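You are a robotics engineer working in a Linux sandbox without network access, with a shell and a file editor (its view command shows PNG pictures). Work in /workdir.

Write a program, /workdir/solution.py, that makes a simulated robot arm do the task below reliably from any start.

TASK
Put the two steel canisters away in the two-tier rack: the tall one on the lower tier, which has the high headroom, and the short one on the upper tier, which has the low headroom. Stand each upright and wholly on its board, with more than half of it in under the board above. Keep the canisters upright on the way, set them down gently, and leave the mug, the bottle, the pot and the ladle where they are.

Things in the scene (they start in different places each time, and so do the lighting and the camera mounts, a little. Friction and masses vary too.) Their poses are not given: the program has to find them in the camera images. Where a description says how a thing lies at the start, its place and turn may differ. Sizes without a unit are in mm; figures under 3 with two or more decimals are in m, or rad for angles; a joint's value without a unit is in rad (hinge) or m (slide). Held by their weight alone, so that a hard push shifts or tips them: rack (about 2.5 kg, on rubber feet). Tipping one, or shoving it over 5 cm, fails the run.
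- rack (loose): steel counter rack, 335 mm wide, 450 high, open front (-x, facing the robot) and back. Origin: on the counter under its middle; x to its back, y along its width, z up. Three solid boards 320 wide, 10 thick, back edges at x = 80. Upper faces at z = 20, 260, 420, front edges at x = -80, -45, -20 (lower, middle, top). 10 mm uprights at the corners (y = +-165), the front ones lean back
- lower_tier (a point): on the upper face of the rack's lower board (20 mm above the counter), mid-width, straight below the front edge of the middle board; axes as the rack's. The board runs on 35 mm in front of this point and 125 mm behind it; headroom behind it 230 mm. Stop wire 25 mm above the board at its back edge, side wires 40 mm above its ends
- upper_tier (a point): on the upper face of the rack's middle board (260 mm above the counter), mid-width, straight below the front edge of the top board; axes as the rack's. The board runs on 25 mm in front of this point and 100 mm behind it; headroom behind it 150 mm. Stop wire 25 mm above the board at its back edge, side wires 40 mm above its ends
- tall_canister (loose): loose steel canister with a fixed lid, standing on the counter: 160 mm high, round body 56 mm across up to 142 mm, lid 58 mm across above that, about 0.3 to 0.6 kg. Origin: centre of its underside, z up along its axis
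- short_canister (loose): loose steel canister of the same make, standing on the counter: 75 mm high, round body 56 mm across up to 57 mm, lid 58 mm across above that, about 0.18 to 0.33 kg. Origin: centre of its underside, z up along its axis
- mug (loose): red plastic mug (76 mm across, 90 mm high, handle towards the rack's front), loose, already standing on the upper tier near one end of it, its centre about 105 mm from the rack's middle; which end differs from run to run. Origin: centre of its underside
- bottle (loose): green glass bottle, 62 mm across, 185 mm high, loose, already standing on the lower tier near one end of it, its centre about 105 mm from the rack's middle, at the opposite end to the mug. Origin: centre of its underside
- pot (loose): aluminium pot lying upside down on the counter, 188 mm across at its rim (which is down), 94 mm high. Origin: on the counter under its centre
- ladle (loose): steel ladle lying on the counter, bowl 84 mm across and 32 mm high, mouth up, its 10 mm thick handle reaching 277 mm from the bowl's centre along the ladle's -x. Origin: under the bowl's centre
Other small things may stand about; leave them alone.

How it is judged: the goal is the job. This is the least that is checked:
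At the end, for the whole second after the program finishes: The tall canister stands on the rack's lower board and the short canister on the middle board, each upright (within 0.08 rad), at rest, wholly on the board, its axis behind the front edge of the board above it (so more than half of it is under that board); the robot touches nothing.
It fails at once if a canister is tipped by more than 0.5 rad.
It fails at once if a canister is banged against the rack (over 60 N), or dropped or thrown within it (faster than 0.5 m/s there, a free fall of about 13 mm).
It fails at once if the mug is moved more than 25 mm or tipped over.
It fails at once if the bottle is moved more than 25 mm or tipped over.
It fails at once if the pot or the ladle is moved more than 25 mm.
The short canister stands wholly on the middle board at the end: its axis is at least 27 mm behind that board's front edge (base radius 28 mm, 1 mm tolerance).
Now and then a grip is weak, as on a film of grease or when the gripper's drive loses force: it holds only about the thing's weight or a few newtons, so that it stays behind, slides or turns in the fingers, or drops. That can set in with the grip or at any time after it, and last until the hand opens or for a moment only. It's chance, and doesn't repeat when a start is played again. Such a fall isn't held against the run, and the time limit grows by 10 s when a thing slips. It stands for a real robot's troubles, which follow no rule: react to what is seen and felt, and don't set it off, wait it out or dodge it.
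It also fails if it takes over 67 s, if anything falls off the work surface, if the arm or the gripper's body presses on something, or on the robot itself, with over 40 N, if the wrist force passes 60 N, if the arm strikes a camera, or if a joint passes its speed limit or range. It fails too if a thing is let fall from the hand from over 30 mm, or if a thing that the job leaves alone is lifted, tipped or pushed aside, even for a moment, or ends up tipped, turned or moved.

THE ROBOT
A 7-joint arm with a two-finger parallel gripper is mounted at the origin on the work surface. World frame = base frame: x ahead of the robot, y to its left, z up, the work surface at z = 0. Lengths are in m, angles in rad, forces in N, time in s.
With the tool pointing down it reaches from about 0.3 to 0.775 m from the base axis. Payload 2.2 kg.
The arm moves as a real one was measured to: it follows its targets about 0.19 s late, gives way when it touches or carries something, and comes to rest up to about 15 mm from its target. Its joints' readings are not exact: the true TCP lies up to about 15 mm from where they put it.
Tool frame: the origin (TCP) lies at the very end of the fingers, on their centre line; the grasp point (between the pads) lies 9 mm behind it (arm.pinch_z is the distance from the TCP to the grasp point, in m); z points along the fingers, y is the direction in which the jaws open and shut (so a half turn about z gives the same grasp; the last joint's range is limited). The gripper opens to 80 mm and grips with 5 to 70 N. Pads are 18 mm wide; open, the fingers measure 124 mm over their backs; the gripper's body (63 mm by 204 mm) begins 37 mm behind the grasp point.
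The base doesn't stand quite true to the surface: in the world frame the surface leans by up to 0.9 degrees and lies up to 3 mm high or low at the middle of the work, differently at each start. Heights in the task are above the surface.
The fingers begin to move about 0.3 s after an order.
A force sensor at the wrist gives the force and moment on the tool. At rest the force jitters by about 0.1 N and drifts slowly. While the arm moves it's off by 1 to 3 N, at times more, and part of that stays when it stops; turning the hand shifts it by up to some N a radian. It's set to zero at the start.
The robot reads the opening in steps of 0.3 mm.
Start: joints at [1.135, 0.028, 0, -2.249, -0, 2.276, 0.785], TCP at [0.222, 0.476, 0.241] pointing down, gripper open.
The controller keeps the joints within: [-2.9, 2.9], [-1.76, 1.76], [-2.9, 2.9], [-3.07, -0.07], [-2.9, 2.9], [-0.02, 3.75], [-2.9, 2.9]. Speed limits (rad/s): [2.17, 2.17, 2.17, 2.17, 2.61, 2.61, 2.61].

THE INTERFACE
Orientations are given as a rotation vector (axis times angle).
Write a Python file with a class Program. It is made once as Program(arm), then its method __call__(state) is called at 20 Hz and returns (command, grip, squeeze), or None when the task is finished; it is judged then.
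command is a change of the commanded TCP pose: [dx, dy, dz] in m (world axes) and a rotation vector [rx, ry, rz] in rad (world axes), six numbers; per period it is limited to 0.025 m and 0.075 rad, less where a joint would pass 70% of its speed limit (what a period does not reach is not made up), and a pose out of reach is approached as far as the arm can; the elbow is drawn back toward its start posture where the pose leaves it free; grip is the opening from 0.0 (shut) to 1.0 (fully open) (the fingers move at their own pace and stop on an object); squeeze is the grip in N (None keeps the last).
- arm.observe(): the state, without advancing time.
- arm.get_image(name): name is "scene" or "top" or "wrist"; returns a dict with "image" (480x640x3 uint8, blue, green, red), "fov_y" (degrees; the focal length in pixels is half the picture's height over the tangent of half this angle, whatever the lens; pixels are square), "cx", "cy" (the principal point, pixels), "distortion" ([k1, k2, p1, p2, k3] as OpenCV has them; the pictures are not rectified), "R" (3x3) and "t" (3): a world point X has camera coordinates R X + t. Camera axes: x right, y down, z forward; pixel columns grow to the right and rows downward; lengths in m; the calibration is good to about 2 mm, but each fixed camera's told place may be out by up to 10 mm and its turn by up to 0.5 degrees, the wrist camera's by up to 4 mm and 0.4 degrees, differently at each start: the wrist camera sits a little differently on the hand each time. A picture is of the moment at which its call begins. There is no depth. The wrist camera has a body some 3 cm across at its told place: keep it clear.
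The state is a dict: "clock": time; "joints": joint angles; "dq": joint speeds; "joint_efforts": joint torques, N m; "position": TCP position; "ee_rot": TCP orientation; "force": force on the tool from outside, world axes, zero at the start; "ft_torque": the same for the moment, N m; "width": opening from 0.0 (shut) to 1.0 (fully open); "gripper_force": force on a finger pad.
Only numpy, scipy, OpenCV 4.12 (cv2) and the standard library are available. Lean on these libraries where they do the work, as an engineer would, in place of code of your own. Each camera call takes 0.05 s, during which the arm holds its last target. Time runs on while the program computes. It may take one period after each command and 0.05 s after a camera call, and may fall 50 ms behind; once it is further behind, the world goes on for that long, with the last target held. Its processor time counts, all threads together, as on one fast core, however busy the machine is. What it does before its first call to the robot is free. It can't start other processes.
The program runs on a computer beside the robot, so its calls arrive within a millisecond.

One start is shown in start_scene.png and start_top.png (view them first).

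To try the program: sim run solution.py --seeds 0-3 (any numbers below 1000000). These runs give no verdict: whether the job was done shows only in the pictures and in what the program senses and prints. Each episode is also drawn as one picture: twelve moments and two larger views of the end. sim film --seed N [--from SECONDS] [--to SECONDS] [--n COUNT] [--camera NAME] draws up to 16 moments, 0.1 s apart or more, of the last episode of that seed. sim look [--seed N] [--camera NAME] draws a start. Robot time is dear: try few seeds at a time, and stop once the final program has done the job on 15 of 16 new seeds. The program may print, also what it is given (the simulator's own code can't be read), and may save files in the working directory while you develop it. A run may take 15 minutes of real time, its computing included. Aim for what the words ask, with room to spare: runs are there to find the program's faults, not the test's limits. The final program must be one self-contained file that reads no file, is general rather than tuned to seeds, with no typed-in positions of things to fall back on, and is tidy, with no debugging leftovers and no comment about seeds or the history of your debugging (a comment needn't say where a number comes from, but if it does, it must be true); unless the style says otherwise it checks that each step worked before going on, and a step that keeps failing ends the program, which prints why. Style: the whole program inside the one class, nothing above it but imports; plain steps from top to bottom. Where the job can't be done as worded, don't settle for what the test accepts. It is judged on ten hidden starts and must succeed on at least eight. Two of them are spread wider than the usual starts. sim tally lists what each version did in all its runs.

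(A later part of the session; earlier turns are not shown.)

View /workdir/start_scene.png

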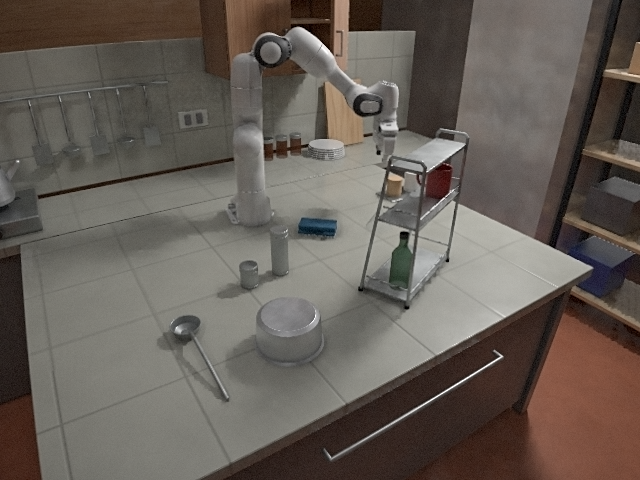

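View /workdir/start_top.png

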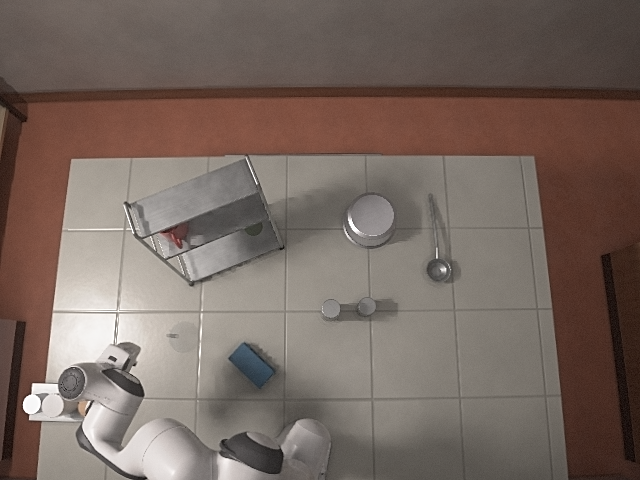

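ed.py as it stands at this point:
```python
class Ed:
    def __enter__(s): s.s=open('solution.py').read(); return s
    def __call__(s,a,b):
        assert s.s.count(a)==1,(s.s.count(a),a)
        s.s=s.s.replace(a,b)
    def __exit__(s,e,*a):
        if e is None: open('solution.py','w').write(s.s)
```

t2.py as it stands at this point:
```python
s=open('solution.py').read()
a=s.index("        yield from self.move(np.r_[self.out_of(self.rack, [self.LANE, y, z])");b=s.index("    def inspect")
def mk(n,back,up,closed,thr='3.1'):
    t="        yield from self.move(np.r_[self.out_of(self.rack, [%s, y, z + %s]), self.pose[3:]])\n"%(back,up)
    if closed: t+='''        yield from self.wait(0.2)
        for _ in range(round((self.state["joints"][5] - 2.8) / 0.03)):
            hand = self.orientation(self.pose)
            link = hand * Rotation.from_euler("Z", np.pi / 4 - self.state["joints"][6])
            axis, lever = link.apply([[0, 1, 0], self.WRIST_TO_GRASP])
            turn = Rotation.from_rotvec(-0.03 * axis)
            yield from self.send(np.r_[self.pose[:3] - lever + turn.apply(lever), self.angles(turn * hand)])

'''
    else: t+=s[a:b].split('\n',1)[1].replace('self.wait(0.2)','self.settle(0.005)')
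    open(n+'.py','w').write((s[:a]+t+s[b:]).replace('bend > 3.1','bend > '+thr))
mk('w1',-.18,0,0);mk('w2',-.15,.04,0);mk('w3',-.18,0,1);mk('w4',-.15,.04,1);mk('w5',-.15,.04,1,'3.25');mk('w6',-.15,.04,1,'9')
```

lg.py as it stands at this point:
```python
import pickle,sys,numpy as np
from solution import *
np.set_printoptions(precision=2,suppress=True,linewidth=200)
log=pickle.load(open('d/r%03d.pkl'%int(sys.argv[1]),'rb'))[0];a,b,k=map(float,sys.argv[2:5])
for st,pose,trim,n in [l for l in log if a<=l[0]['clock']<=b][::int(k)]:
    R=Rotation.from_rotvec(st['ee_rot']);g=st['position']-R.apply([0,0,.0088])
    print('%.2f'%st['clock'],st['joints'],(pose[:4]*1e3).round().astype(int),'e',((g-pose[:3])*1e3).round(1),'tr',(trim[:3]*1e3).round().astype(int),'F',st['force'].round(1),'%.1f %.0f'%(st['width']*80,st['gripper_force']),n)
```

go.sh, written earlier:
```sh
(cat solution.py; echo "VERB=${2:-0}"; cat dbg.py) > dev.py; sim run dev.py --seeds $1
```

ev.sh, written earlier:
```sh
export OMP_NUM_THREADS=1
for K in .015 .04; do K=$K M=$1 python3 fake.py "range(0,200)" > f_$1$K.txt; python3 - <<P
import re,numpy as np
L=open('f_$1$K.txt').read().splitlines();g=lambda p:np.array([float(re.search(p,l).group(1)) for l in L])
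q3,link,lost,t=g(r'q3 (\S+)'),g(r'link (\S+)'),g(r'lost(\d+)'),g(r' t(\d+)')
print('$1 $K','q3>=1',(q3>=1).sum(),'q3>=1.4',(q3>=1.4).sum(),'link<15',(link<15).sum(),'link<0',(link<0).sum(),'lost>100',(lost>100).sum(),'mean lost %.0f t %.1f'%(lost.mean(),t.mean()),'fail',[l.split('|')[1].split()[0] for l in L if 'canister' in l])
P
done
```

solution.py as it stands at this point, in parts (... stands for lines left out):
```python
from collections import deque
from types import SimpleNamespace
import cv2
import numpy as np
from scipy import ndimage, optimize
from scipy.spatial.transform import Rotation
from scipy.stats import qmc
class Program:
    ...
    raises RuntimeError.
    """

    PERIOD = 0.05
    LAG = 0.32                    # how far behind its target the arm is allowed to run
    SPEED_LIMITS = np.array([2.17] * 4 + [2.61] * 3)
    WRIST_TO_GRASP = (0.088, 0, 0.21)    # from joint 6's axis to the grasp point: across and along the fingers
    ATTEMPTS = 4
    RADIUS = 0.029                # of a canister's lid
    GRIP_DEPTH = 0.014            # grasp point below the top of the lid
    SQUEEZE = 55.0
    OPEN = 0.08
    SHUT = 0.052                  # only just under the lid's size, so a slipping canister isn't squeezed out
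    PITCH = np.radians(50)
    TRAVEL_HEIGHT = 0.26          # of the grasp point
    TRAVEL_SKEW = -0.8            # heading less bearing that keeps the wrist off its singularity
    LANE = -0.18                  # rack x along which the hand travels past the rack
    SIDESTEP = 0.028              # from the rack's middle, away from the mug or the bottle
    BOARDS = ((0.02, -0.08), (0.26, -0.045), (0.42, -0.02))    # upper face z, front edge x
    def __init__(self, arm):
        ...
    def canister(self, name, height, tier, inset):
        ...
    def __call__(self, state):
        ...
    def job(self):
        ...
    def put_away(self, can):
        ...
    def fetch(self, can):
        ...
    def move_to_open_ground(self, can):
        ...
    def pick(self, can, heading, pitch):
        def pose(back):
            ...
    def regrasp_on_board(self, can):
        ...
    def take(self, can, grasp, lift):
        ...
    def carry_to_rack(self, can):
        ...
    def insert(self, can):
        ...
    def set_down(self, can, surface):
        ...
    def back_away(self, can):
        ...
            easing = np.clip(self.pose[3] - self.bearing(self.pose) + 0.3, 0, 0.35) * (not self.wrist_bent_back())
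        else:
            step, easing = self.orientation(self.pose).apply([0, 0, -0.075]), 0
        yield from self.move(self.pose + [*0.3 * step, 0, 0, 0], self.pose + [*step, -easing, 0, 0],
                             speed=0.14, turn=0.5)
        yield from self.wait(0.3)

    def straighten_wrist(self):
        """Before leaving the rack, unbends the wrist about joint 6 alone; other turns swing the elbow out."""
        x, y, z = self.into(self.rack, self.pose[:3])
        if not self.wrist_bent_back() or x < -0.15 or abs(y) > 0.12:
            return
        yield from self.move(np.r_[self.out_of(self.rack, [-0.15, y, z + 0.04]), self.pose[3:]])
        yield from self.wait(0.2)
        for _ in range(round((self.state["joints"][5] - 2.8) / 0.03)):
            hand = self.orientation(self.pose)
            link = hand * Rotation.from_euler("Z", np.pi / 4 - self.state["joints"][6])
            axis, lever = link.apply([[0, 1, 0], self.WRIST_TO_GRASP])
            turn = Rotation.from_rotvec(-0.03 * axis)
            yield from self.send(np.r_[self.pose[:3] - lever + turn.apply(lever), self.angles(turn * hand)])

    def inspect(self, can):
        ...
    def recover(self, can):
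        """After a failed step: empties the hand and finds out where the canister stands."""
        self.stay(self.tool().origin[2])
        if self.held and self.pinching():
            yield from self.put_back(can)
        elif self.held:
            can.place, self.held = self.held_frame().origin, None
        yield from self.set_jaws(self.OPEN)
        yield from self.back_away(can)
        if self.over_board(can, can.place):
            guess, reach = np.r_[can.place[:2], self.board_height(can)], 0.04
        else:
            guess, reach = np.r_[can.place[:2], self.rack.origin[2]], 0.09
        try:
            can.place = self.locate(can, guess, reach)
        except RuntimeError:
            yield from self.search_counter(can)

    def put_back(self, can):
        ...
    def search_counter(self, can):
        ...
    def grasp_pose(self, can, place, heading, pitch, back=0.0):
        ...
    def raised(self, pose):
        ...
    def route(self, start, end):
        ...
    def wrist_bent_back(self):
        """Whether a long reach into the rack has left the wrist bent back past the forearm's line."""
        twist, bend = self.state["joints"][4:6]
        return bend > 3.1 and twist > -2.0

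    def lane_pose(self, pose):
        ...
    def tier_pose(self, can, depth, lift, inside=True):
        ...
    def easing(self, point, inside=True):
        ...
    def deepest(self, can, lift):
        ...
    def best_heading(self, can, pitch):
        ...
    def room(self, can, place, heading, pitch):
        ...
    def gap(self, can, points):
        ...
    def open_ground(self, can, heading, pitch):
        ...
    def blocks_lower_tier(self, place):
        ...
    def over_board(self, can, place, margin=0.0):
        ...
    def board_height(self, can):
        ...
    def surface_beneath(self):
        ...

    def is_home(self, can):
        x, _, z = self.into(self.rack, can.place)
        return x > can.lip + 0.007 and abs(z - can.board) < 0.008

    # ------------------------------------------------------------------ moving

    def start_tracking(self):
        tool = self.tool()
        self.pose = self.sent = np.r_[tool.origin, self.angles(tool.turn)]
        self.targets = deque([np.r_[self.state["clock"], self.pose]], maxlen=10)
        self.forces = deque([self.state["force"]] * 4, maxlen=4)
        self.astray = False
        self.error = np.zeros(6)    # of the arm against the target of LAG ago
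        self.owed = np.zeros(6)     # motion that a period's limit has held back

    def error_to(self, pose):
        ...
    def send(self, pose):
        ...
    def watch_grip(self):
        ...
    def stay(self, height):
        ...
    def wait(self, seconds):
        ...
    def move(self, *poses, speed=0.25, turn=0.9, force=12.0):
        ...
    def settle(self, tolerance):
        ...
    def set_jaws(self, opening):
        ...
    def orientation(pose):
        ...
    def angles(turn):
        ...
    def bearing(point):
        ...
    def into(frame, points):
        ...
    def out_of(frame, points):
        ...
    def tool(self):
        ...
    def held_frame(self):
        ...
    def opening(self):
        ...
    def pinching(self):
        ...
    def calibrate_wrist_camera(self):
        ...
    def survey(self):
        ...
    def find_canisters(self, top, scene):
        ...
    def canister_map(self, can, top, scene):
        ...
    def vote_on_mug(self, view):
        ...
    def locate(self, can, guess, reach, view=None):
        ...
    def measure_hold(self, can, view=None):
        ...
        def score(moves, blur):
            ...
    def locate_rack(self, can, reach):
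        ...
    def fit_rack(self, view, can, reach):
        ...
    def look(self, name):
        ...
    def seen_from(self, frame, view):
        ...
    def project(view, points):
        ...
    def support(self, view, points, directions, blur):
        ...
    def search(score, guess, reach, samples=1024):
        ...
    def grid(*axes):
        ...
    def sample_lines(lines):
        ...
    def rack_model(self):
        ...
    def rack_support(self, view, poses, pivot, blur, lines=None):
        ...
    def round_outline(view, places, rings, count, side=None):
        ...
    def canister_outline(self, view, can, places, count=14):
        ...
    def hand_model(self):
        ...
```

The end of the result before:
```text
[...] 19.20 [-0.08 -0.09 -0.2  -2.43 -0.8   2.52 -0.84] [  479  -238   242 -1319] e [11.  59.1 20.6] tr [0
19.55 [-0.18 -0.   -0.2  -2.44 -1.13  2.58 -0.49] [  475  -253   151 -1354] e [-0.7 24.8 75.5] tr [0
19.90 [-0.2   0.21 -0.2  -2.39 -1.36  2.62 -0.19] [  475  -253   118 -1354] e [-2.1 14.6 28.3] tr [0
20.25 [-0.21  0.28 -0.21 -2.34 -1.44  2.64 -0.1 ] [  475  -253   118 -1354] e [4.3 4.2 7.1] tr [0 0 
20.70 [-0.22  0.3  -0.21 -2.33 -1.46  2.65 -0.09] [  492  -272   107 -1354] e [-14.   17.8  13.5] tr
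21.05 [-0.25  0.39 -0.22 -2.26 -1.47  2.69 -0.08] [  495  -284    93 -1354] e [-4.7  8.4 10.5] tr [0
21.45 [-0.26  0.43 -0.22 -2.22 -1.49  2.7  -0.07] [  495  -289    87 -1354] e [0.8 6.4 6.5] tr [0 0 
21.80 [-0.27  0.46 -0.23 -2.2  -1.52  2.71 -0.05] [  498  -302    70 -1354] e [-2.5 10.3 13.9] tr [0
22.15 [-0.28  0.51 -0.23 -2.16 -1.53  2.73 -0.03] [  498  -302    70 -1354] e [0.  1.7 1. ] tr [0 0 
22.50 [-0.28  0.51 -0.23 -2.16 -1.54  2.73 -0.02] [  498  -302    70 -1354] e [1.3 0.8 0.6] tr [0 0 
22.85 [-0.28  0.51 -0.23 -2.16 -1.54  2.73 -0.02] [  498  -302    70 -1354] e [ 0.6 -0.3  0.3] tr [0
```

```bash
cd /workdir && cp w4.py solution.py && cat > t2.py <<'E'
from ed import Ed
with Ed() as rep:
    rep("twist > -2.3","twist > -2.0")
    rep("x < self.LANE or abs(y) > 0.12","x < -0.15 or abs(y) > 0.12")
E
python3 t2.py; grep -n -A18 "def straighten_wrist" solution.py; grep -n -A32 "def start_tracking" solution.py; awk 'length>120{print NR}' solution.py; bash ev.sh solution; grep straighten f_solution.04.txt | grep -oE "room \S+ fetch/str" | sort -k2 -n | head -3;  sim run solution.py --seeds 400-407 | grep -v -e drawn -e printed
```

```text
219:    def straighten_wrist(self):
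220-        """Before leaving the rack, unbends the wrist about joint 6 alone; other turns swing the elbow out."""
221-        x, y, z = self.into(self.rack, self.pose[:3])
222-        if not self.wrist_bent_back() or x < -0.15 or abs(y) > 0.12:
223-            return
224-        yield from self.move(np.r_[self.out_of(self.rack, [-0.15, y, z + 0.04]), self.pose[3:]])
225-        yield from self.wait(0.2)
226-        for _ in range(round((self.state["joints"][5] - 2.8) / 0.03)):
227-            hand = self.orientation(self.pose)
228-            link = hand * Rotation.from_euler("Z", np.pi / 4 - self.state["joints"][6])
229-            axis, lever = link.apply([[0, 1, 0], self.WRIST_TO_GRASP])
230-            turn = Rotation.from_rotvec(-0.03 * axis)
231-            yield from self.send(np.r_[self.pose[:3] - lever + turn.apply(lever), self.angles(turn * hand)])
232-
233-    def inspect(self, can):
234-        view = self.look("wrist")
235-        can.place = self.locate(can, can.place, 0.012, view)
236-        self.fit_rack(view, can, 0.008)
237-        inset = 1000 * (self.into(self.rack, can.place)[0] - can.lip)
400:    def start_tracking(self):
401-        tool = self.tool()
402-        self.pose = self.sent = np.r_[tool.origin, self.angles(tool.turn)]
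403-        self.targets = deque([np.r_[self.state["clock"], self.pose]], maxlen=10)
404-        self.forces = deque([self.state["force"]] * 4, maxlen=4)
405-        self.astray = False
406-        self.error = np.zeros(6)    # of the arm against the target of LAG ago
407-        self.owed = np.zeros(6)     # motion that a period's limit has held back
408-
409-    def error_to(self, pose):
410-        tool = self.tool()
411-        return np.r_[pose[:3] - tool.origin, (self.orientation(pose) * tool.turn.inv()).as_rotvec()]
412-
413-    def send(self, pose):
414-        """One period with `pose` as the target, with PI feedback against the joints' friction and sag."""
415-        before, after = self.orientation(self.sent), self.orientation(pose)
416-        pinch = [0, 0, self.arm.pinch_z]
417-        step = np.r_[pose[:3] + after.apply(pinch) - self.sent[:3] - before.apply(pinch),
418-                     (after * before.inv()).as_rotvec()]
419-        self.pose = self.sent = pose
420-        self.targets.append(np.r_[self.state["clock"], pose])
421-        times, *columns = np.transpose(self.targets)
422-        due = np.array([np.interp(self.state["clock"] - self.LAG, times, column) for column in columns])
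423-        limit = np.repeat([0.01, 0.03], 3)
424-        error = self.error_to(due)
425-        self.astray = np.linalg.norm(error[:3]) > 0.03
426-        error = np.clip(error, -limit, limit)
427-        wanted = self.owed + step + 0.14 * error + 0.35 * (error - self.error)
428-        command = wanted / max(1, np.linalg.norm(wanted[:3]) / 0.025, np.linalg.norm(wanted[3:]) / 0.075)
429-        self.error, self.owed = error, wanted - command
430-        yield command
431-        self.forces.append(self.state["force"])
432-        if self.held:
solution .015 q3>=1 9 q3>=1.4 5 link<15 16 link<0 2 lost>100 3 mean lost 35 t 38.7 fail ['165', '169', '190']
solution .04 q3>=1 6 q3>=1.4 5 link<15 16 link<0 0 lost>100 2 mean lost 26 t 38.4 fail ['132', '169']
room 9 fetch/str
room 10 fetch/str
room 11 fetch/str
seed 400: ran (35.46 s, 1.76 s of it while the program computed)
  peaks (forces smoothed over 0.04 s; joint_speed as a share of its limit): {'wrist_N': 5.46, 'joint_speed': 0.52}
    17.2 s, tall canister: stands 18 mm behind the edge above.
    34.0 s, short canister: stands 19 mm behind the edge above.
    Both canisters are put away.
seed 401: ran (37.07 s, 2.22 s of it while the program computed)
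  peaks (forces smoothed over 0.04 s; joint_speed as a share of its limit): {'wrist_N': 6.34, 'joint_speed': 0.69}
    19.2 s, tall canister: stands 15 mm behind the edge above.
    35.6 s, short canister: stands 18 mm behind the edge above.
    Both canisters are put away.
seed 402: ran (36.21 s, 1.61 s of it while the program computed)
  peaks (forces smoothed over 0.04 s; joint_speed as a share of its limit): {'wrist_N': 6.55, 'joint_speed': 0.47}
    18.6 s, tall canister: stands 17 mm behind the edge above.
    34.8 s, short canister: stands 18 mm behind the edge above.
    Both canisters are put away.
seed 403: ran (35.58 s, 1.93 s of it while the program computed)
  peaks (forces smoothed over 0.04 s; joint_speed as a share of its limit): {'wrist_N': 5.76, 'joint_speed': 0.45}
    17.0 s, tall canister: stands 17 mm behind the edge above.
    34.2 s, short canister: stands 19 mm behind the edge above.
    Both canisters are put away.
seed 404: ran (35.03 s, 1.33 s of it while the program computed)
  peaks (forces smoothed over 0.04 s; joint_speed as a share of its limit): {'wrist_N': 6.52, 'joint_speed': 0.57}
    18.2 s, tall canister: stands 13 mm behind the edge above.
    33.6 s, short canister: stands 18 mm behind the edge above.
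    Both canisters are put away.
seed 405: ran (14.6 s, 0.95 s of it while the program computed)
  peaks (forces smoothed over 0.04 s; joint_speed as a share of its limit): {'wrist_N': 4.09, 'joint_speed': 0.38}
    7.4 s, tall canister: the grip went weak.
    7.4 s, tall canister: it left the jaws.
    13.2 s, tall canister: the grip went weak.
    13.3 s, tall canister: it left the jaws.
    Giving up: the tall canister failed 4 times.
seed 406: ran (36.6 s, 1.05 s of it while the program computed)
  peaks (forces smoothed over 0.04 s; joint_speed as a share of its limit): {'wrist_N': 5.8, 'joint_speed': 0.51}
    17.7 s, tall canister: stands 20 mm behind the edge above.
    35.2 s, short canister: stands 18 mm behind the edge above.
    Both canisters are put away.
seed 407: ran (35.93 s, 1.27 s of it while the program computed)
  peaks (forces smoothed over 0.04 s; joint_speed as a share of its limit): {'wrist_N': 4.79, 'joint_speed': 0.39}
    16.4 s, tall canister: stands 19 mm behind the edge above.
    34.5 s, short canister: stands 19 mm behind the edge above.
    Both canisters are put away.
8 run
```

```bash
cd /workdir && sim film --seed 405 --from 6.2 --to 14.2 --n 16 --camera wrist; sim tally | tail -1; STOP=16 bash go.sh 405 1 ""; python3 lg.py 35 5.5 8.5 2 | cut -c45-
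```

```text
picture: /workdir/pics/part_2_405.png
version 22, solution.py as it stands: 8 runs, on seeds 400-407; peak wrist force 6 N, highest fall 0 mm, largest shift of a thing to be left alone 0 mm
seed 405: ran (17.41 s, 0.66 s of it while the program computed)
  peaks (forces smoothed over 0.04 s; joint_speed as a share of its limit): {'wrist_N': 5.34, 'joint_speed': 0.38}
  printed:
     0.0 job/calibrate_wrist_camera sc 0.52 d [-0.2  1.9  0.3] 0.06s
     0.1 survey/survey sc 0.30 d [ -4.4   3.5   0.    0.    0.  -28.9] 0.07s
    rack [0.636 0.143 0.   ] 0.37 tall [ 0.5   -0.045] short [ 0.415 -0.385] pot [ 0.694 -0.216] vote 0.52
     3.8 pick/locate sc 0.33 d [20.2  8.1  9.6] 0.08s
     3.8 pick/locate sc 0.50 d [ 8.6 12.8  0.9] 0.05s
     3.8 pick/locate sc 0.36 d [ 8.4 13.   0.7] 0.05s
     4.8 pick/locate sc 0.52 d [-0.9 -0.3  0.2] 0.05s
     6.6 take/measure_hold sc 0.45 d [-0.6 -0.   7.9  0. ] 0.05s
     7.3 take/measure_hold sc 0.42 d [2.6 0.4 7.7 0. ] 0.04s
     9.8 locate_rack/measure_hold sc 0.45 d [ 0.3 -0.1  8.   0. ] 0.04s
     9.8 locate_rack/fit_rack sc 0.13 d [  8.   10.2   2.  -18.5 -24.8   2.1] 0.22s
     11.7 locate_rack/measure_hold sc 0.48 d [-0.2 -0.4  7.5  0. ] 0.05s
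     11.7 locate_rack/fit_rack sc 0.17 d [ 1.5 -3.3 -1.1 -0.3  4.6 -0.9] 0.07s
     13.2 insert/measure_hold sc 0.44 d [-1.   0.2  8.1  0. ] 0.05s
     14.1 set_down/measure_hold sc 0.47 d [-2.6 -0.1  9.3  0. ] 0.06s
    log r035 q5min -2.32 q6max 3.14 q4min -2.69 q7min -0.68 |q3| 0.69 vote 1.0
1 run
.12] [ 508  -33  147 -690] e [-3.6  1.6  4.5] tr [0 0 0] F [ 0.6 -0.7  0.1] 80.0 0 fetch/pick/take/settle
.11] [ 508  -33  147 -690] e [-1.7  2.1  1.8] tr [0 0 0] F [ 0.3 -0.9 -0.2] 80.0 0 fetch/pick/take/settle
.11] [ 508  -33  147 -690] e [-0.2  2.5  0.6] tr [0 0 0] F [ 0.  -0.6 -0.2] 80.0 0 fetch/pick/take/settle
.1 ] [ 508  -33  147 -690] e [0.6 2.1 0. ] tr [0 0 0] F [-0.  -0.6 -0.2] 80.0 0 fetch/pick/take/settle
.1 ] [ 508  -33  147 -690] e [ 0.8  1.1 -0.1] tr [0 0 0] F [ 0.2 -0.8 -0.5] 80.0 0 fetch/pick/take/set_jaws/wait
.1 ] [ 508  -33  147 -690] e [ 0.7  0.2 -0.2] tr [0 0 0] F [ 0.2 -0.6 -0.3] 80.0 0 fetch/pick/take/set_jaws/wait
.1 ] [ 508  -33  147 -690] e [ 0.6 -0.2 -0.3] tr [0 0 0] F [ 0.  -0.4 -0.3] 80.0 0 fetch/pick/take/set_jaws/wait
.1 ] [ 508  -33  147 -690] e [ 0.6  0.  -0.3] tr [0 0 0] F [ 0.1 -0.7 -0.3] 80.0 0 fetch/pick/take/set_jaws/wait
.1 ] [ 508  -33  147 -690] e [ 0.6  0.4 -0.4] tr [0 0 0] F [ 0.3 -0.7 -0.6] 73.9 0 fetch/pick/take/set_jaws/wait
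.1 ] [ 508  -33  147 -690] e [ 0.6  0.7 -0.4] tr [0 0 0] F [ 0.2 -0.6 -0.6] 64.4 0 fetch/pick/take/set_jaws/wait
.1 ] [ 508  -33  147 -690] e [ 0.6  0.4 -0.5] tr [0 0 0] F [ 0.8 -0.2 -1.1] 56.3 55 fetch/pick/take/set_jaws/wait
.1 ] [ 508  -33  149 -690] e [ 0.6  0.3 -2.2] tr [0 0 0] F [-0.1 -0.6  0.8] 56.3 55 fetch/pick/take/move
.1 ] [ 508  -33  157 -690] e [  0.6   0.2 -10.5] tr [0 0 0] F [-0.2 -0.8  0.6] 56.3 55 fetch/pick/take/move
.1 ] [ 508  -33  166 -690] e [  0.7   0.2 -19.5] tr [0 0 0] F [-0.3 -1.2 -1.3] 56.3 55 fetch/pick/take/move
.1 ] [ 508  -33  169 -690] e [  0.8   0.3 -22.3] tr [0 0 0] F [ 0.1 -0.7 -5.2] 56.3 55 fetch/pick/take/move
.12] [ 508  -33  169 -690] e [  1.5   0.7 -20.4] tr [0 0 0] F [-0.  -0.3 -5.3] 56.3 55 fetch/pick/take/wait
.14] [ 508  -33  169 -690] e [  3.1   1.  -16.4] tr [0 0 0] F [ 0.3 -0.6 -5. ] 56.3 55 fetch/pick/take/wait
.15] [ 508  -33  169 -690] e [  4.3   1.  -12.1] tr [0 0 0] F [ 0.1 -0.2 -4.6] 56.3 55 fetch/pick/take/wait
.17] [ 508  -33  173 -690] e [  3.8   0.6 -10.6] tr [0 0 0] F [ 0.2 -0.5 -5. ] 56.3 55 carry_to_rack/move
.19] [ 508  -33  183 -690] e [  2.5   0.3 -17.6] tr [0 0 0] F [ 0.3 -0.4 -5.1] 56.3 55 carry_to_rack/move
.21] [ 508  -33  198 -691] e [  1.6   0.4 -29.1] tr [0 0 0] F [-0.3 -1.  -5.3] 56.3 55 carry_to_rack/move
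.25] [ 508  -33  216 -708] e [  1.8   0.8 -40.4] tr [0 0 0] F [-0.1 -1.1 -6.2] 56.3 55 carry_to_rack/move
.31] [ 508  -32  234 -743] e [  3.2   1.3 -47.6] tr [0 0 0] F [-0.2 -1.  -5.2] 56.3 55 carry_to_rack/move
.37] [ 507  -28  247 -774] e [  6.1  -2.5 -45.5] tr [0 0 0] F [-0.  -0.5 -5.7] 56.3 55 carry_to_rack/move
.43] [ 504  -20  255 -795] e [  9.4 -12.1 -36.2] tr [0 0 0] F [ 1.  -1.3 -3.9] 56.3 55 carry_to_rack/move
.48] [ 500   -7  259 -800] e [ 12.  -23.7 -24.9] tr [0 0 0] F [ 0.6 -1.  -4.3] 56.3 55 carry_to_rack/move
.5 ] [ 493   11  260 -777] e [ 13.8 -35.2 -16.6] tr [0 0 0] F [ 0.6 -0.8 -4. ] 56.3 55 carry_to_rack/move
.52] [ 486   32  260 -734] e [ 15.5 -44.5 -11.6] tr [0 0 0] F [ 0.4 -0.9 -4.4] 56.3 55 carry_to_rack/move
.53] [ 479   50  259 -687] e [ 16.1 -47.5  -8.7] tr [0 0 0] F [ 0.7 -0.4 -4.4] 56.3 55 carry_to_rack/move
.53] [ 476   65  258 -630] e [ 13.8 -44.3  -5.3] tr [0 0 0] F [ 0.3  0.2 -4.4] 56.3 55 carry_to_rack/move
```

View /workdir/pics/part_2_405.png

```bash
cd /workdir && python3 - <<'E'
import pickle,glob,numpy as np
for fn in sorted(glob.glob('d/r*.pkl')):
    n=int(fn[3:6])
    if n in (21,22,23,24,25): continue
    log=pickle.load(open(fn,'rb'))[0]
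    I=[i for i,l in enumerate(log) if 45<l[0]['width']*80<57.6 and l[0]['gripper_force']<48 and 'jaws' not in l[3]]
    if not I: continue
    print(fn,len(I))
    for l in log[I[0]-2:I[0]+16]: print('  %.2f w %.1f f %.0f Fz %.1f z %.0f %s'%(l[0]['clock'],l[0]['width']*80,l[0]['gripper_force'],l[0]['force'][2],l[0]['position'][2]*1e3,l[3][-30:]))
E
```

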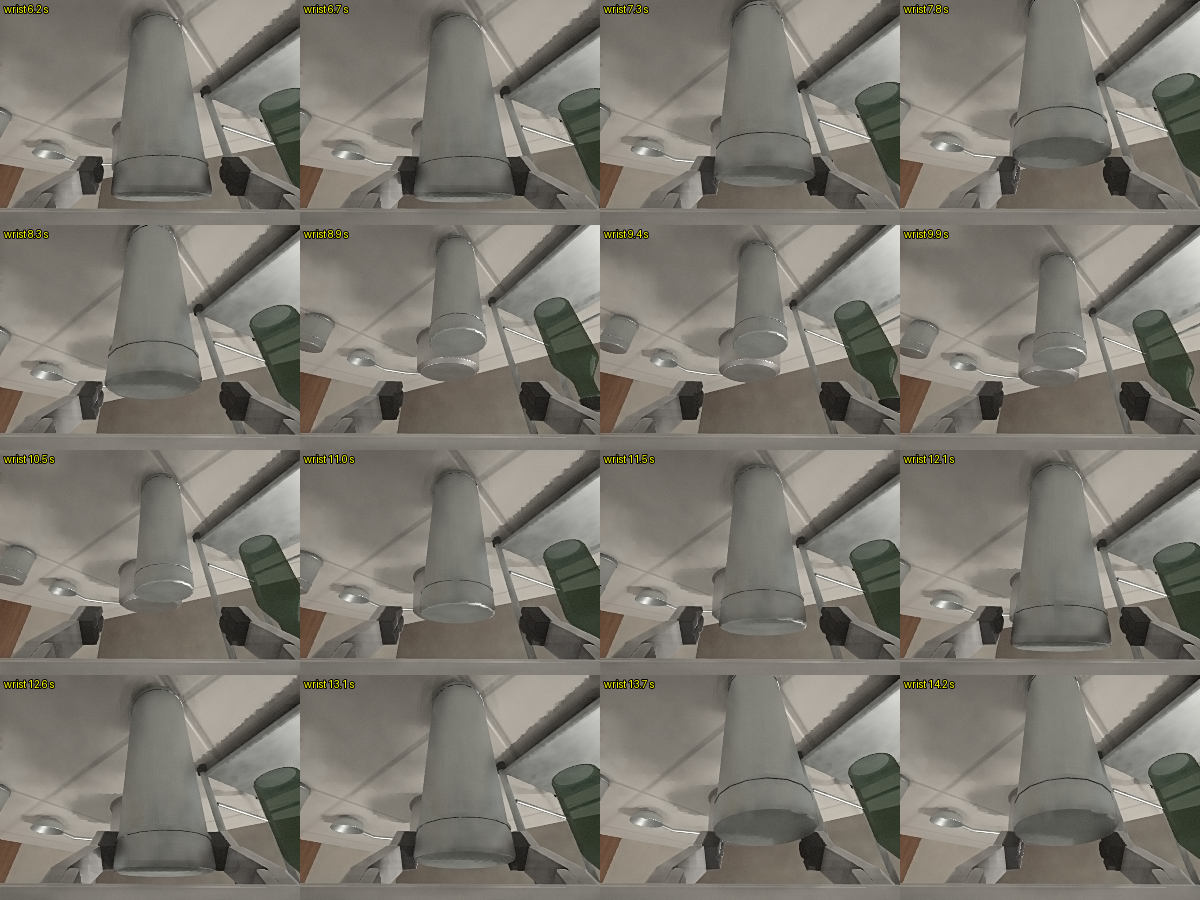

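```text
d/r006.pkl 8
  7.11 w 56.6 f 55 Fz -0.3 z 146 pick/set_jaws/wait
  7.16 w 56.6 f 55 Fz -0.7 z 146 pick/move
  7.26 w 56.8 f 29 Fz -0.3 z 146 pick/move
  7.31 w 56.8 f 22 Fz -0.9 z 146 pick/move
  7.36 w 56.8 f 21 Fz -1.4 z 146 pick/move
  7.41 w 56.8 f 21 Fz -1.0 z 146 pick/move
  7.46 w 56.8 f 21 Fz -2.6 z 147 pick/move
  7.51 w 56.8 f 21 Fz -2.9 z 147 pick/move
  7.56 w 56.6 f 55 Fz -5.5 z 149 pick/move
  7.61 w 56.6 f 55 Fz -4.8 z 151 pick/move
  7.66 w 56.6 f 55 Fz -4.5 z 153 pick/wait
  7.71 w 56.6 f 55 Fz -4.1 z 155 pick/wait
  7.76 w 56.6 f 55 Fz -4.3 z 158 pick/wait
  7.81 w 56.6 f 55 Fz -4.1 z 160 pick/wait
  7.86 w 56.6 f 55 Fz -4.3 z 161 pick/wait
  7.91 w 56.6 f 55 Fz -4.2 z 162 pick/wait
  7.96 w 56.6 f 55 Fz -4.4 z 162 pick/wait
  8.01 w 56.6 f 55 Fz -4.4 z 162 carry_to_rack/move
d/r016.pkl 24
  20.08 w 56.1 f 55 Fz -2.1 z 54 fetch/pick/take/set_jaws/wait
  20.13 w 56.1 f 55 Fz -2.1 z 54 fetch/pick/take/move
  20.23 w 56.3 f 31 Fz -1.9 z 54 fetch/pick/take/move
  20.28 w 56.6 f 24 Fz -2.1 z 54 fetch/pick/take/move
  20.33 w 56.6 f 23 Fz -2.6 z 55 fetch/pick/take/move
  20.38 w 56.6 f 23 Fz -2.7 z 55 fetch/pick/take/move
  20.43 w 56.6 f 23 Fz -2.9 z 57 fetch/pick/take/move
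  20.48 w 56.6 f 23 Fz -2.8 z 60 fetch/pick/take/move
  20.53 w 56.6 f 23 Fz -2.8 z 63 fetch/pick/take/wait
  20.58 w 56.6 f 23 Fz -2.8 z 67 fetch/pick/take/wait
  20.63 w 56.6 f 23 Fz -2.1 z 71 fetch/pick/take/wait
  20.68 w 56.6 f 23 Fz -1.9 z 75 fetch/pick/take/wait
  20.73 w 56.6 f 23 Fz -1.8 z 78 fetch/pick/take/wait
  20.78 w 56.6 f 23 Fz -1.9 z 81 fetch/pick/take/wait
  20.83 w 56.6 f 23 Fz -1.9 z 83 carry_to_rack/move
  20.93 w 56.6 f 23 Fz -1.8 z 84 carry_to_rack/move
  20.98 w 56.6 f 23 Fz -2.2 z 84 carry_to_rack/move
  21.03 w 56.6 f 23 Fz -2.3 z 84 carry_to_rack/move
d/r018.pkl 12
  6.13 w 56.1 f 55 Fz 0.1 z 136 fetch/pick/take/set_jaws/wait
  6.18 w 56.1 f 55 Fz -0.5 z 136 fetch/pick/take/move
  6.28 w 56.6 f 28 Fz -1.1 z 136 fetch/pick/take/move
  6.33 w 56.6 f 21 Fz -1.4 z 136 fetch/pick/take/move
  6.38 w 56.6 f 20 Fz -1.8 z 137 fetch/pick/take/move
  6.43 w 56.6 f 20 Fz -2.3 z 137 fetch/pick/take/move
  6.48 w 56.3 f 55 Fz -4.3 z 139 fetch/pick/take/move
  6.53 w 56.3 f 55 Fz -4.1 z 141 fetch/pick/take/move
  6.58 w 56.3 f 55 Fz -3.7 z 144 fetch/pick/take/wait
  6.63 w 56.3 f 55 Fz -3.4 z 147 fetch/pick/take/wait
  6.68 w 56.3 f 55 Fz -3.3 z 151 fetch/pick/take/wait
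  6.73 w 56.3 f 55 Fz -3.3 z 154 fetch/pick/take/wait
  6.78 w 56.3 f 55 Fz -3.3 z 157 fetch/pick/take/wait
  6.83 w 56.3 f 55 Fz -3.0 z 160 fetch/pick/take/wait
  6.88 w 56.3 f 55 Fz -2.5 z 162 carry_to_rack/move
  6.98 w 56.3 f 55 Fz -2.9 z 164 carry_to_rack/move
  7.03 w 56.3 f 55 Fz -3.0 z 164 carry_to_rack/move
  7.08 w 56.3 f 55 Fz -3.2 z 163 carry_to_rack/move
d/r027.pkl 15
  24.73 w 56.3 f 55 Fz 1.8 z 55 fetch/pick/take/set_jaws/wait
  24.78 w 56.3 f 55 Fz 2.1 z 55 fetch/pick/take/move
  24.88 w 56.6 f 24 Fz -0.6 z 55 recover/put_back/set_down
  24.93 w 56.8 f 15 Fz 0.2 z 55 recover/put_back/set_down
  24.98 w 56.8 f 14 Fz 0.7 z 55 recover/put_back/set_down
  25.03 w 56.8 f 14 Fz 0.3 z 55 recover/put_back/set_down
  25.08 w 56.8 f 14 Fz 1.2 z 55 recover/put_back/set_down
  25.13 w 56.8 f 14 Fz 1.2 z 55 recover/put_back/set_down
  25.18 w 56.8 f 14 Fz 1.9 z 55 recover/put_back/set_down
  25.23 w 56.8 f 14 Fz 1.8 z 54 recover/put_back/set_down
  25.28 w 56.8 f 14 Fz 1.8 z 54 recover/put_back/set_down
  25.33 w 56.8 f 14 Fz 1.7 z 54 recover/put_back/set_down
  25.38 w 56.8 f 14 Fz 1.7 z 53 recover/put_back/set_down
  25.43 w 56.8 f 14 Fz 1.6 z 52 recover/put_back/set_down
  25.48 w 56.8 f 14 Fz 1.5 z 51 recover/put_back/set_down
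  25.53 w 56.8 f 14 Fz 2.0 z 50 recover/put_back/set_down
  25.58 w 56.8 f 14 Fz 1.7 z 49 recover/put_back/set_down
  25.63 w 56.6 f 14 Fz 1.8 z 48 ut_back/set_down/set_jaws/wait
d/r033.pkl 12
  21.94 w 56.3 f 55 Fz 0.3 z 62 fetch/pick/take/set_jaws/wait
  21.99 w 56.3 f 55 Fz 0.3 z 62 fetch/pick/take/move
  22.09 w 56.8 f 17 Fz 0.3 z 62 recover/put_back/set_down
  22.14 w 57.1 f 8 Fz 0.4 z 62 recover/put_back/set_down
  22.19 w 57.1 f 7 Fz 0.3 z 62 recover/put_back/set_down
  22.24 w 57.1 f 7 Fz 1.4 z 62 recover/put_back/set_down
  22.29 w 57.1 f 7 Fz 1.4 z 62 recover/put_back/set_down
  22.34 w 57.1 f 7 Fz 1.3 z 62 recover/put_back/set_down
  22.39 w 57.1 f 7 Fz 1.0 z 61 recover/put_back/set_down
  22.44 w 57.1 f 7 Fz 1.0 z 60 recover/put_back/set_down
  22.49 w 57.1 f 7 Fz 1.0 z 59 recover/put_back/set_down
  22.54 w 57.1 f 7 Fz 0.6 z 59 recover/put_back/set_down
  22.59 w 57.1 f 7 Fz 1.1 z 58 recover/put_back/set_down
  22.64 w 57.1 f 7 Fz 0.9 z 57 recover/put_back/set_down
  22.69 w 56.8 f 7 Fz 1.1 z 56 ut_back/set_down/set_jaws/wait
  22.86 w 56.8 f 7 Fz 0.8 z 54 ut_back/set_down/set_jaws/wait
  22.91 w 56.8 f 7 Fz 0.4 z 53 ut_back/set_down/set_jaws/wait
  22.96 w 56.8 f 7 Fz 0.6 z 53 ut_back/set_down/set_jaws/wait
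```

```bash
cd /workdir && cat > t2.py <<'E'
from ed import Ed
with Ed() as rep:
    rep('''        if self.held and self.pinching():
            yield from self.put_back(can)
        elif self.held:
            can.place, self.held = self.held_frame().origin, None
''','''        if self.held and self.pinching():
            try:
                yield from self.put_back(can)
            except RuntimeError:
                if self.pinching():    # otherwise it has slipped out meanwhile, and the hand is empty too
                    raise
                self.stay(self.tool().origin[2])
        if self.held:
            can.place, self.held = self.held_frame().origin, None
''')
    rep("ATTEMPTS = 4","ATTEMPTS = 6")
E
python3 t2.py; sim run solution.py --seeds 500-507 | grep -v -e printed
```

```text
seed 500: ran (34.55 s, 1.15 s of it while the program computed)
  peaks (forces smoothed over 0.04 s; joint_speed as a share of its limit): {'wrist_N': 5.68, 'joint_speed': 0.45}
    18.0 s, tall canister: stands 18 mm behind the edge above.
    33.1 s, short canister: stands 21 mm behind the edge above.
    Both canisters are put away.
seed 501: ran (36.39 s, 1.19 s of it while the program computed)
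  peaks (forces smoothed over 0.04 s; joint_speed as a share of its limit): {'wrist_N': 5.26, 'joint_speed': 0.48}
    17.2 s, tall canister: stands 14 mm behind the edge above.
    35.0 s, short canister: stands 18 mm behind the edge above.
    Both canisters are put away.
seed 502: ran (33.1 s, 1.25 s of it while the program computed)
  peaks (forces smoothed over 0.04 s; joint_speed as a share of its limit): {'wrist_N': 6.12, 'joint_speed': 0.54}
    16.5 s, short canister: stands 17 mm behind the edge above.
    31.7 s, tall canister: stands 13 mm behind the edge above.
    Both canisters are put away.
seed 503: ran (37.94 s, 1.39 s of it while the program computed)
  peaks (forces smoothed over 0.04 s; joint_speed as a share of its limit): {'wrist_N': 6.19, 'joint_speed': 0.48}
    17.1 s, tall canister: stands 14 mm behind the edge above.
    30.6 s, short canister: moved 6 mm in the jaws.
    36.5 s, short canister: stands 14 mm behind the edge above.
    Both canisters are put away.
seed 504: ran (35.5 s, 1.35 s of it while the program computed)
  peaks (forces smoothed over 0.04 s; joint_speed as a share of its limit): {'wrist_N': 5.56, 'joint_speed': 0.7}
    13.5 s, tall canister: moved 5 mm in the jaws.
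    17.9 s, tall canister: stands 8 mm behind the edge above.
    34.1 s, short canister: stands 18 mm behind the edge above.
    Both canisters are put away.
seed 505: ran (38.5 s, 1.2 s of it while the program computed)
  peaks (forces smoothed over 0.04 s; joint_speed as a share of its limit): {'wrist_N': 4.22, 'joint_speed': 0.55}
    18.4 s, tall canister: stands 13 mm behind the edge above.
    30.9 s, short canister: moved 5 mm in the jaws.
    37.1 s, short canister: stands 12 mm behind the edge above.
    Both canisters are put away.
seed 506: ran (42.82 s, 1.77 s of it while the program computed)
  peaks (forces smoothed over 0.04 s; joint_speed as a share of its limit): {'wrist_N': 4.41, 'joint_speed': 0.37}
    16.7 s, tall canister: stands 20 mm behind the edge above.
    24.3 s, short canister: the grip went weak.
    41.4 s, short canister: stands 17 mm behind the edge above.
    Both canisters are put away.
seed 507: ran (36.34 s, 1.34 s of it while the program computed)
  peaks (forces smoothed over 0.04 s; joint_speed as a share of its limit): {'wrist_N': 6.16, 'joint_speed': 0.63}
    18.1 s, tall canister: stands 18 mm behind the edge above.
    34.9 s, short canister: stands 19 mm behind the edge above.
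    Both canisters are put away.
seed 500 drawn, picture: /workdir/pics/film_99_500.png
seed 501 drawn, picture: /workdir/pics/film_99_501.png
seed 502 drawn, picture: /workdir/pics/film_99_502.png
seed 503 drawn, picture: /workdir/pics/film_99_503.png
seed 504 drawn, picture: /workdir/pics/film_99_504.png
seed 505 drawn, picture: /workdir/pics/film_99_505.png
seed 506 drawn, picture: /workdir/pics/film_99_506.png
seed 507 drawn, picture: /workdir/pics/film_99_507.png
8 run
```

```bash
cd /workdir && sim run solution.py --seeds 508-515 | grep -v -e printed; sim tally | tail -1
```

```text
seed 508: ran (46.62 s, 1.52 s of it while the program computed)
  peaks (forces smoothed over 0.04 s; joint_speed as a share of its limit): {'wrist_N': 5.57, 'joint_speed': 0.68}
    17.6 s, tall canister: stands 17 mm behind the edge above.
    45.2 s, short canister: stands 20 mm behind the edge above.
    Both canisters are put away.
seed 509: ran (42.95 s, 1.8 s of it while the program computed)
  peaks (forces smoothed over 0.04 s; joint_speed as a share of its limit): {'wrist_N': 9.79, 'joint_speed': 0.58}
    8.7 s, tall canister: it slipped on lifting.
    26.3 s, tall canister: stands 16 mm behind the edge above.
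    41.5 s, short canister: stands 20 mm behind the edge above.
    Both canisters are put away.
seed 510: ran (35.39 s, 1.39 s of it while the program computed)
  peaks (forces smoothed over 0.04 s; joint_speed as a share of its limit): {'wrist_N': 5.59, 'joint_speed': 0.67}
    18.1 s, tall canister: stands 15 mm behind the edge above.
    34.0 s, short canister: stands 19 mm behind the edge above.
    Both canisters are put away.
seed 511: ran (49.11 s, 1.86 s of it while the program computed)
  peaks (forces smoothed over 0.04 s; joint_speed as a share of its limit): {'wrist_N': 6.01, 'joint_speed': 0.68}
    19.1 s, tall canister: stands 16 mm behind the edge above.
    25.5 s, short canister: the grip went weak.
    31.4 s, short canister: the grip went weak.
    47.8 s, short canister: stands 23 mm behind the edge above.
    Both canisters are put away.
seed 512: ran (40.14 s, 1.44 s of it while the program computed)
  peaks (forces smoothed over 0.04 s; joint_speed as a share of its limit): {'wrist_N': 4.66, 'joint_speed': 0.45}
    15.4 s, tall canister: stands 17 mm behind the edge above.
    21.9 s, short canister: the grip went weak.
    38.7 s, short canister: stands 20 mm behind the edge above.
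    Both canisters are put away.
seed 513: ran (34.22 s, 1.27 s of it while the program computed)
  peaks (forces smoothed over 0.04 s; joint_speed as a share of its limit): {'wrist_N': 6.23, 'joint_speed': 0.44}
    15.9 s, tall canister: stands 16 mm behind the edge above.
    32.8 s, short canister: stands 17 mm behind the edge above.
    Both canisters are put away.
seed 514: ran (42.67 s, 1.22 s of it while the program computed)
  peaks (forces smoothed over 0.04 s; joint_speed as a share of its limit): {'wrist_N': 4.63, 'joint_speed': 0.41}
    17.2 s, tall canister: stands 16 mm behind the edge above.
    24.9 s, short canister: the grip went weak.
    41.2 s, short canister: stands 20 mm behind the edge above.
    Both canisters are put away.
seed 515: ran (36.9 s, 1.05 s of it while the program computed)
  peaks (forces smoothed over 0.04 s; joint_speed as a share of its limit): {'wrist_N': 5.3, 'joint_speed': 0.7}
    18.1 s, tall canister: stands 20 mm behind the edge above.
    35.5 s, short canister: stands 18 mm behind the edge above.
    Both canisters are put away.
seed 508 drawn, picture: /workdir/pics/film_107_508.png
seed 509 drawn, picture: /workdir/pics/film_107_509.png
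seed 510 drawn, picture: /workdir/pics/film_107_510.png
seed 511 drawn, picture: /workdir/pics/film_107_511.png
seed 512 drawn, picture: /workdir/pics/film_107_512.png
seed 513 drawn, picture: /workdir/pics/film_107_513.png
seed 514 drawn, picture: /workdir/pics/film_107_514.png
seed 515 drawn, picture: /workdir/pics/film_107_515.png
8 run
version 24, solution.py as it stands: 16 runs, on seeds 500-515; peak wrist force 10 N, highest fall 0 mm, largest shift of a thing to be left alone 0 mm
```

```bash
cd /workdir && python3 - <<'E'
import cv2,glob,numpy as np
T=[]
for s in range(500,516):
    im=cv2.imread(glob.glob('pics/film_*_%d.png'%s)[0])[675:,:600];im=cv2.resize(im,(480,360),interpolation=cv2.INTER_AREA);cv2.putText(im,str(s),(400,20),0,.7,(0,255,255),2);T.append(im)
cv2.imwrite('a.png',np.vstack([np.hstack(T[i:i+4]) for i in range(0,16,4)]))
E
grep -n -i -E "seed|debug|TODO|open\(" solution.py; awk 'length>120{print NR}' solution.py; head -12 solution.py
```

View /workdir/a.png

```text
from collections import deque
from types import SimpleNamespace

import cv2
import numpy as np
from scipy import ndimage, optimize
from scipy.spatial.transform import Rotation
from scipy.stats import qmc


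class Program:
    """Puts the tall canister on the rack's lower tier and the short one on its upper tier.
```

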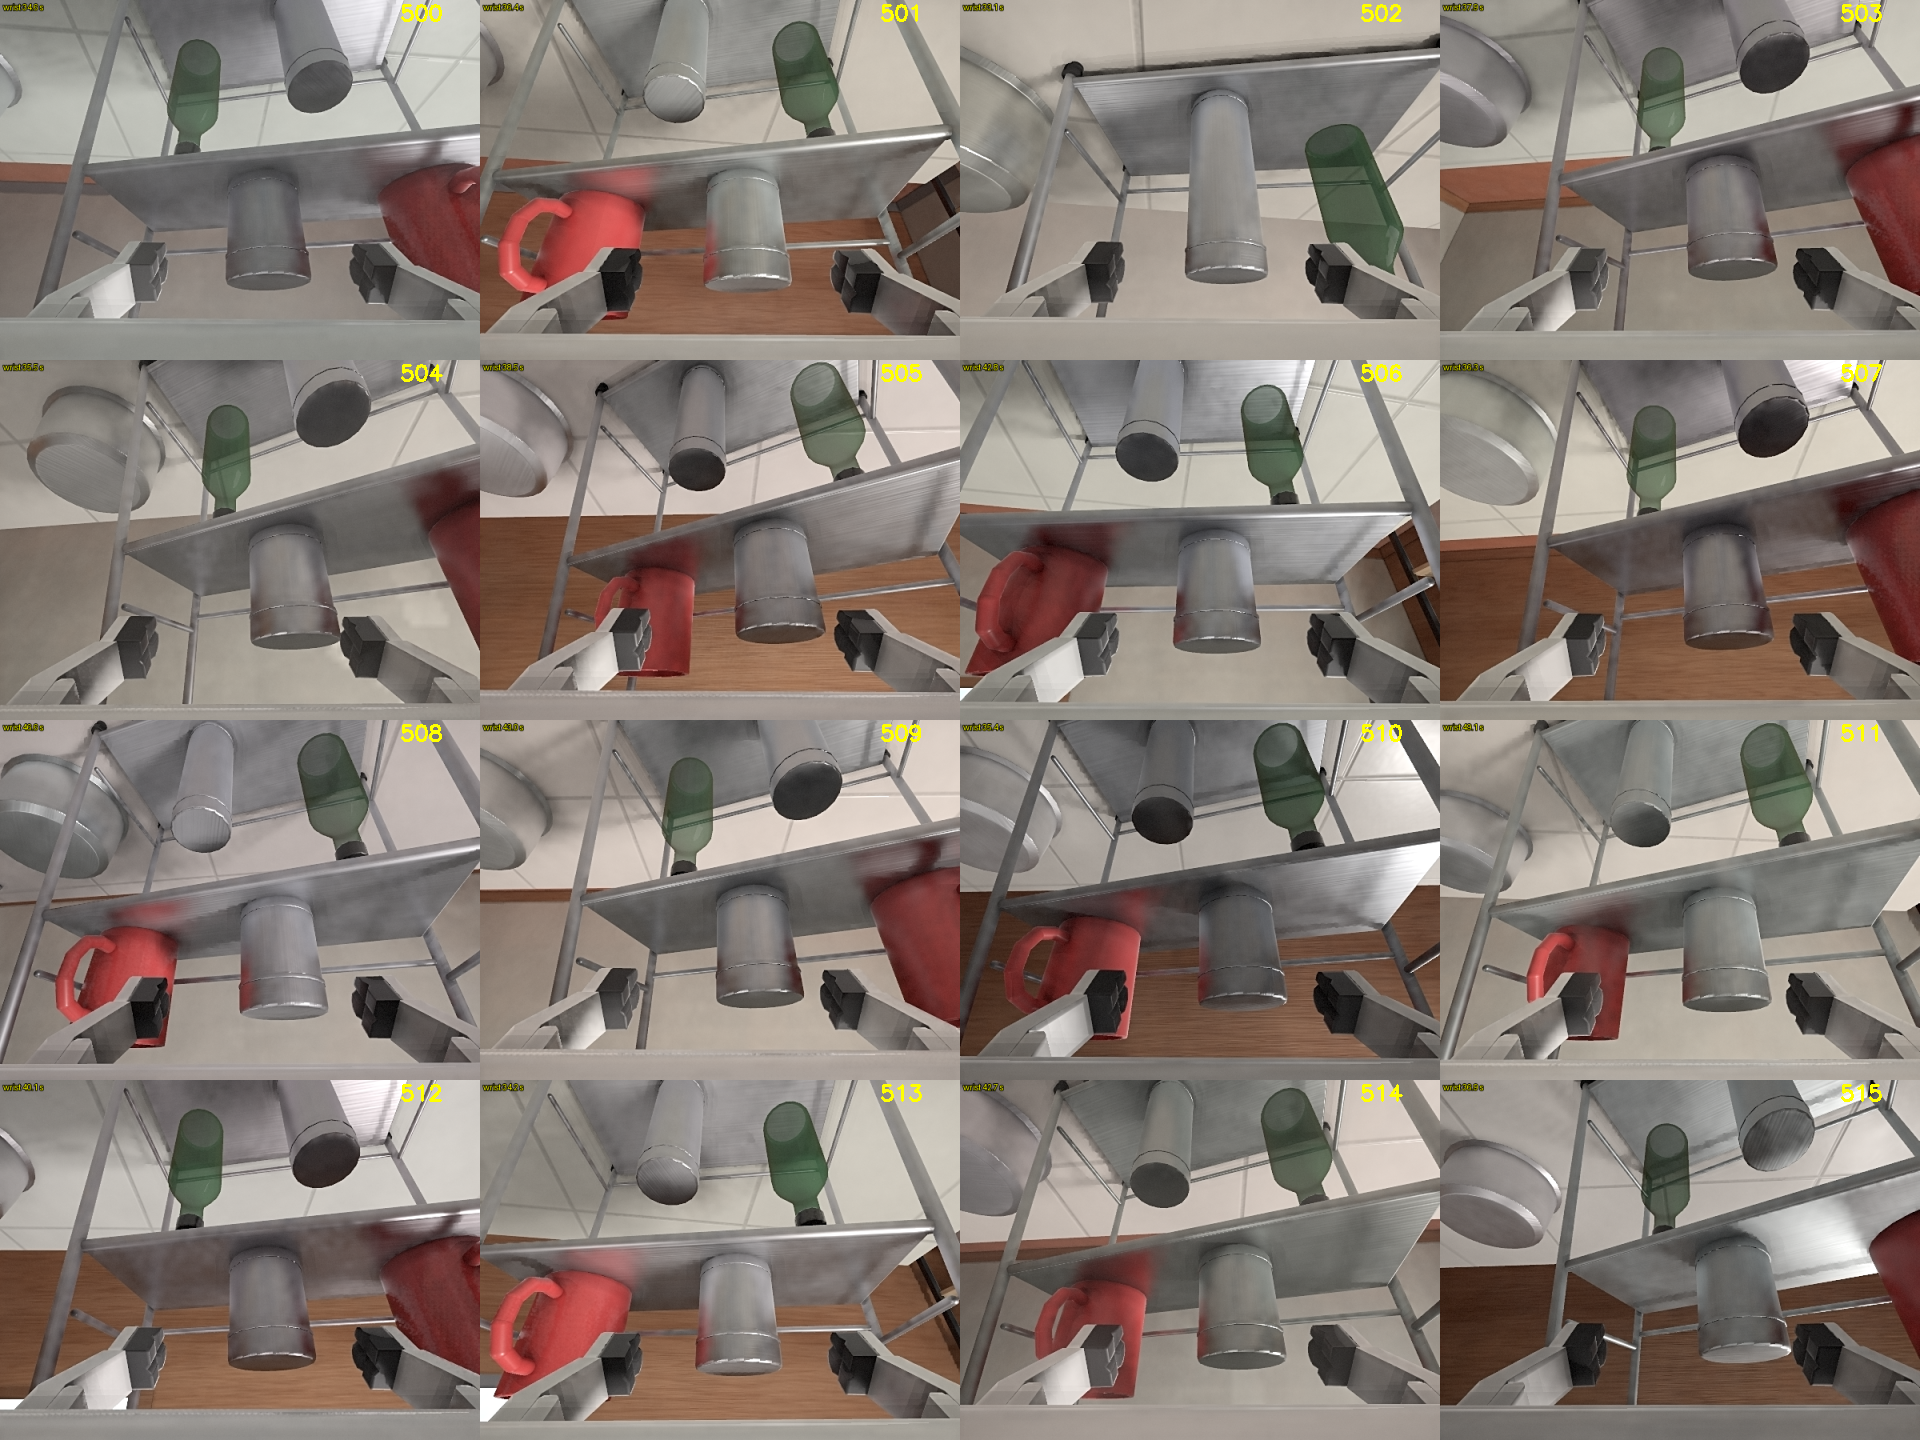

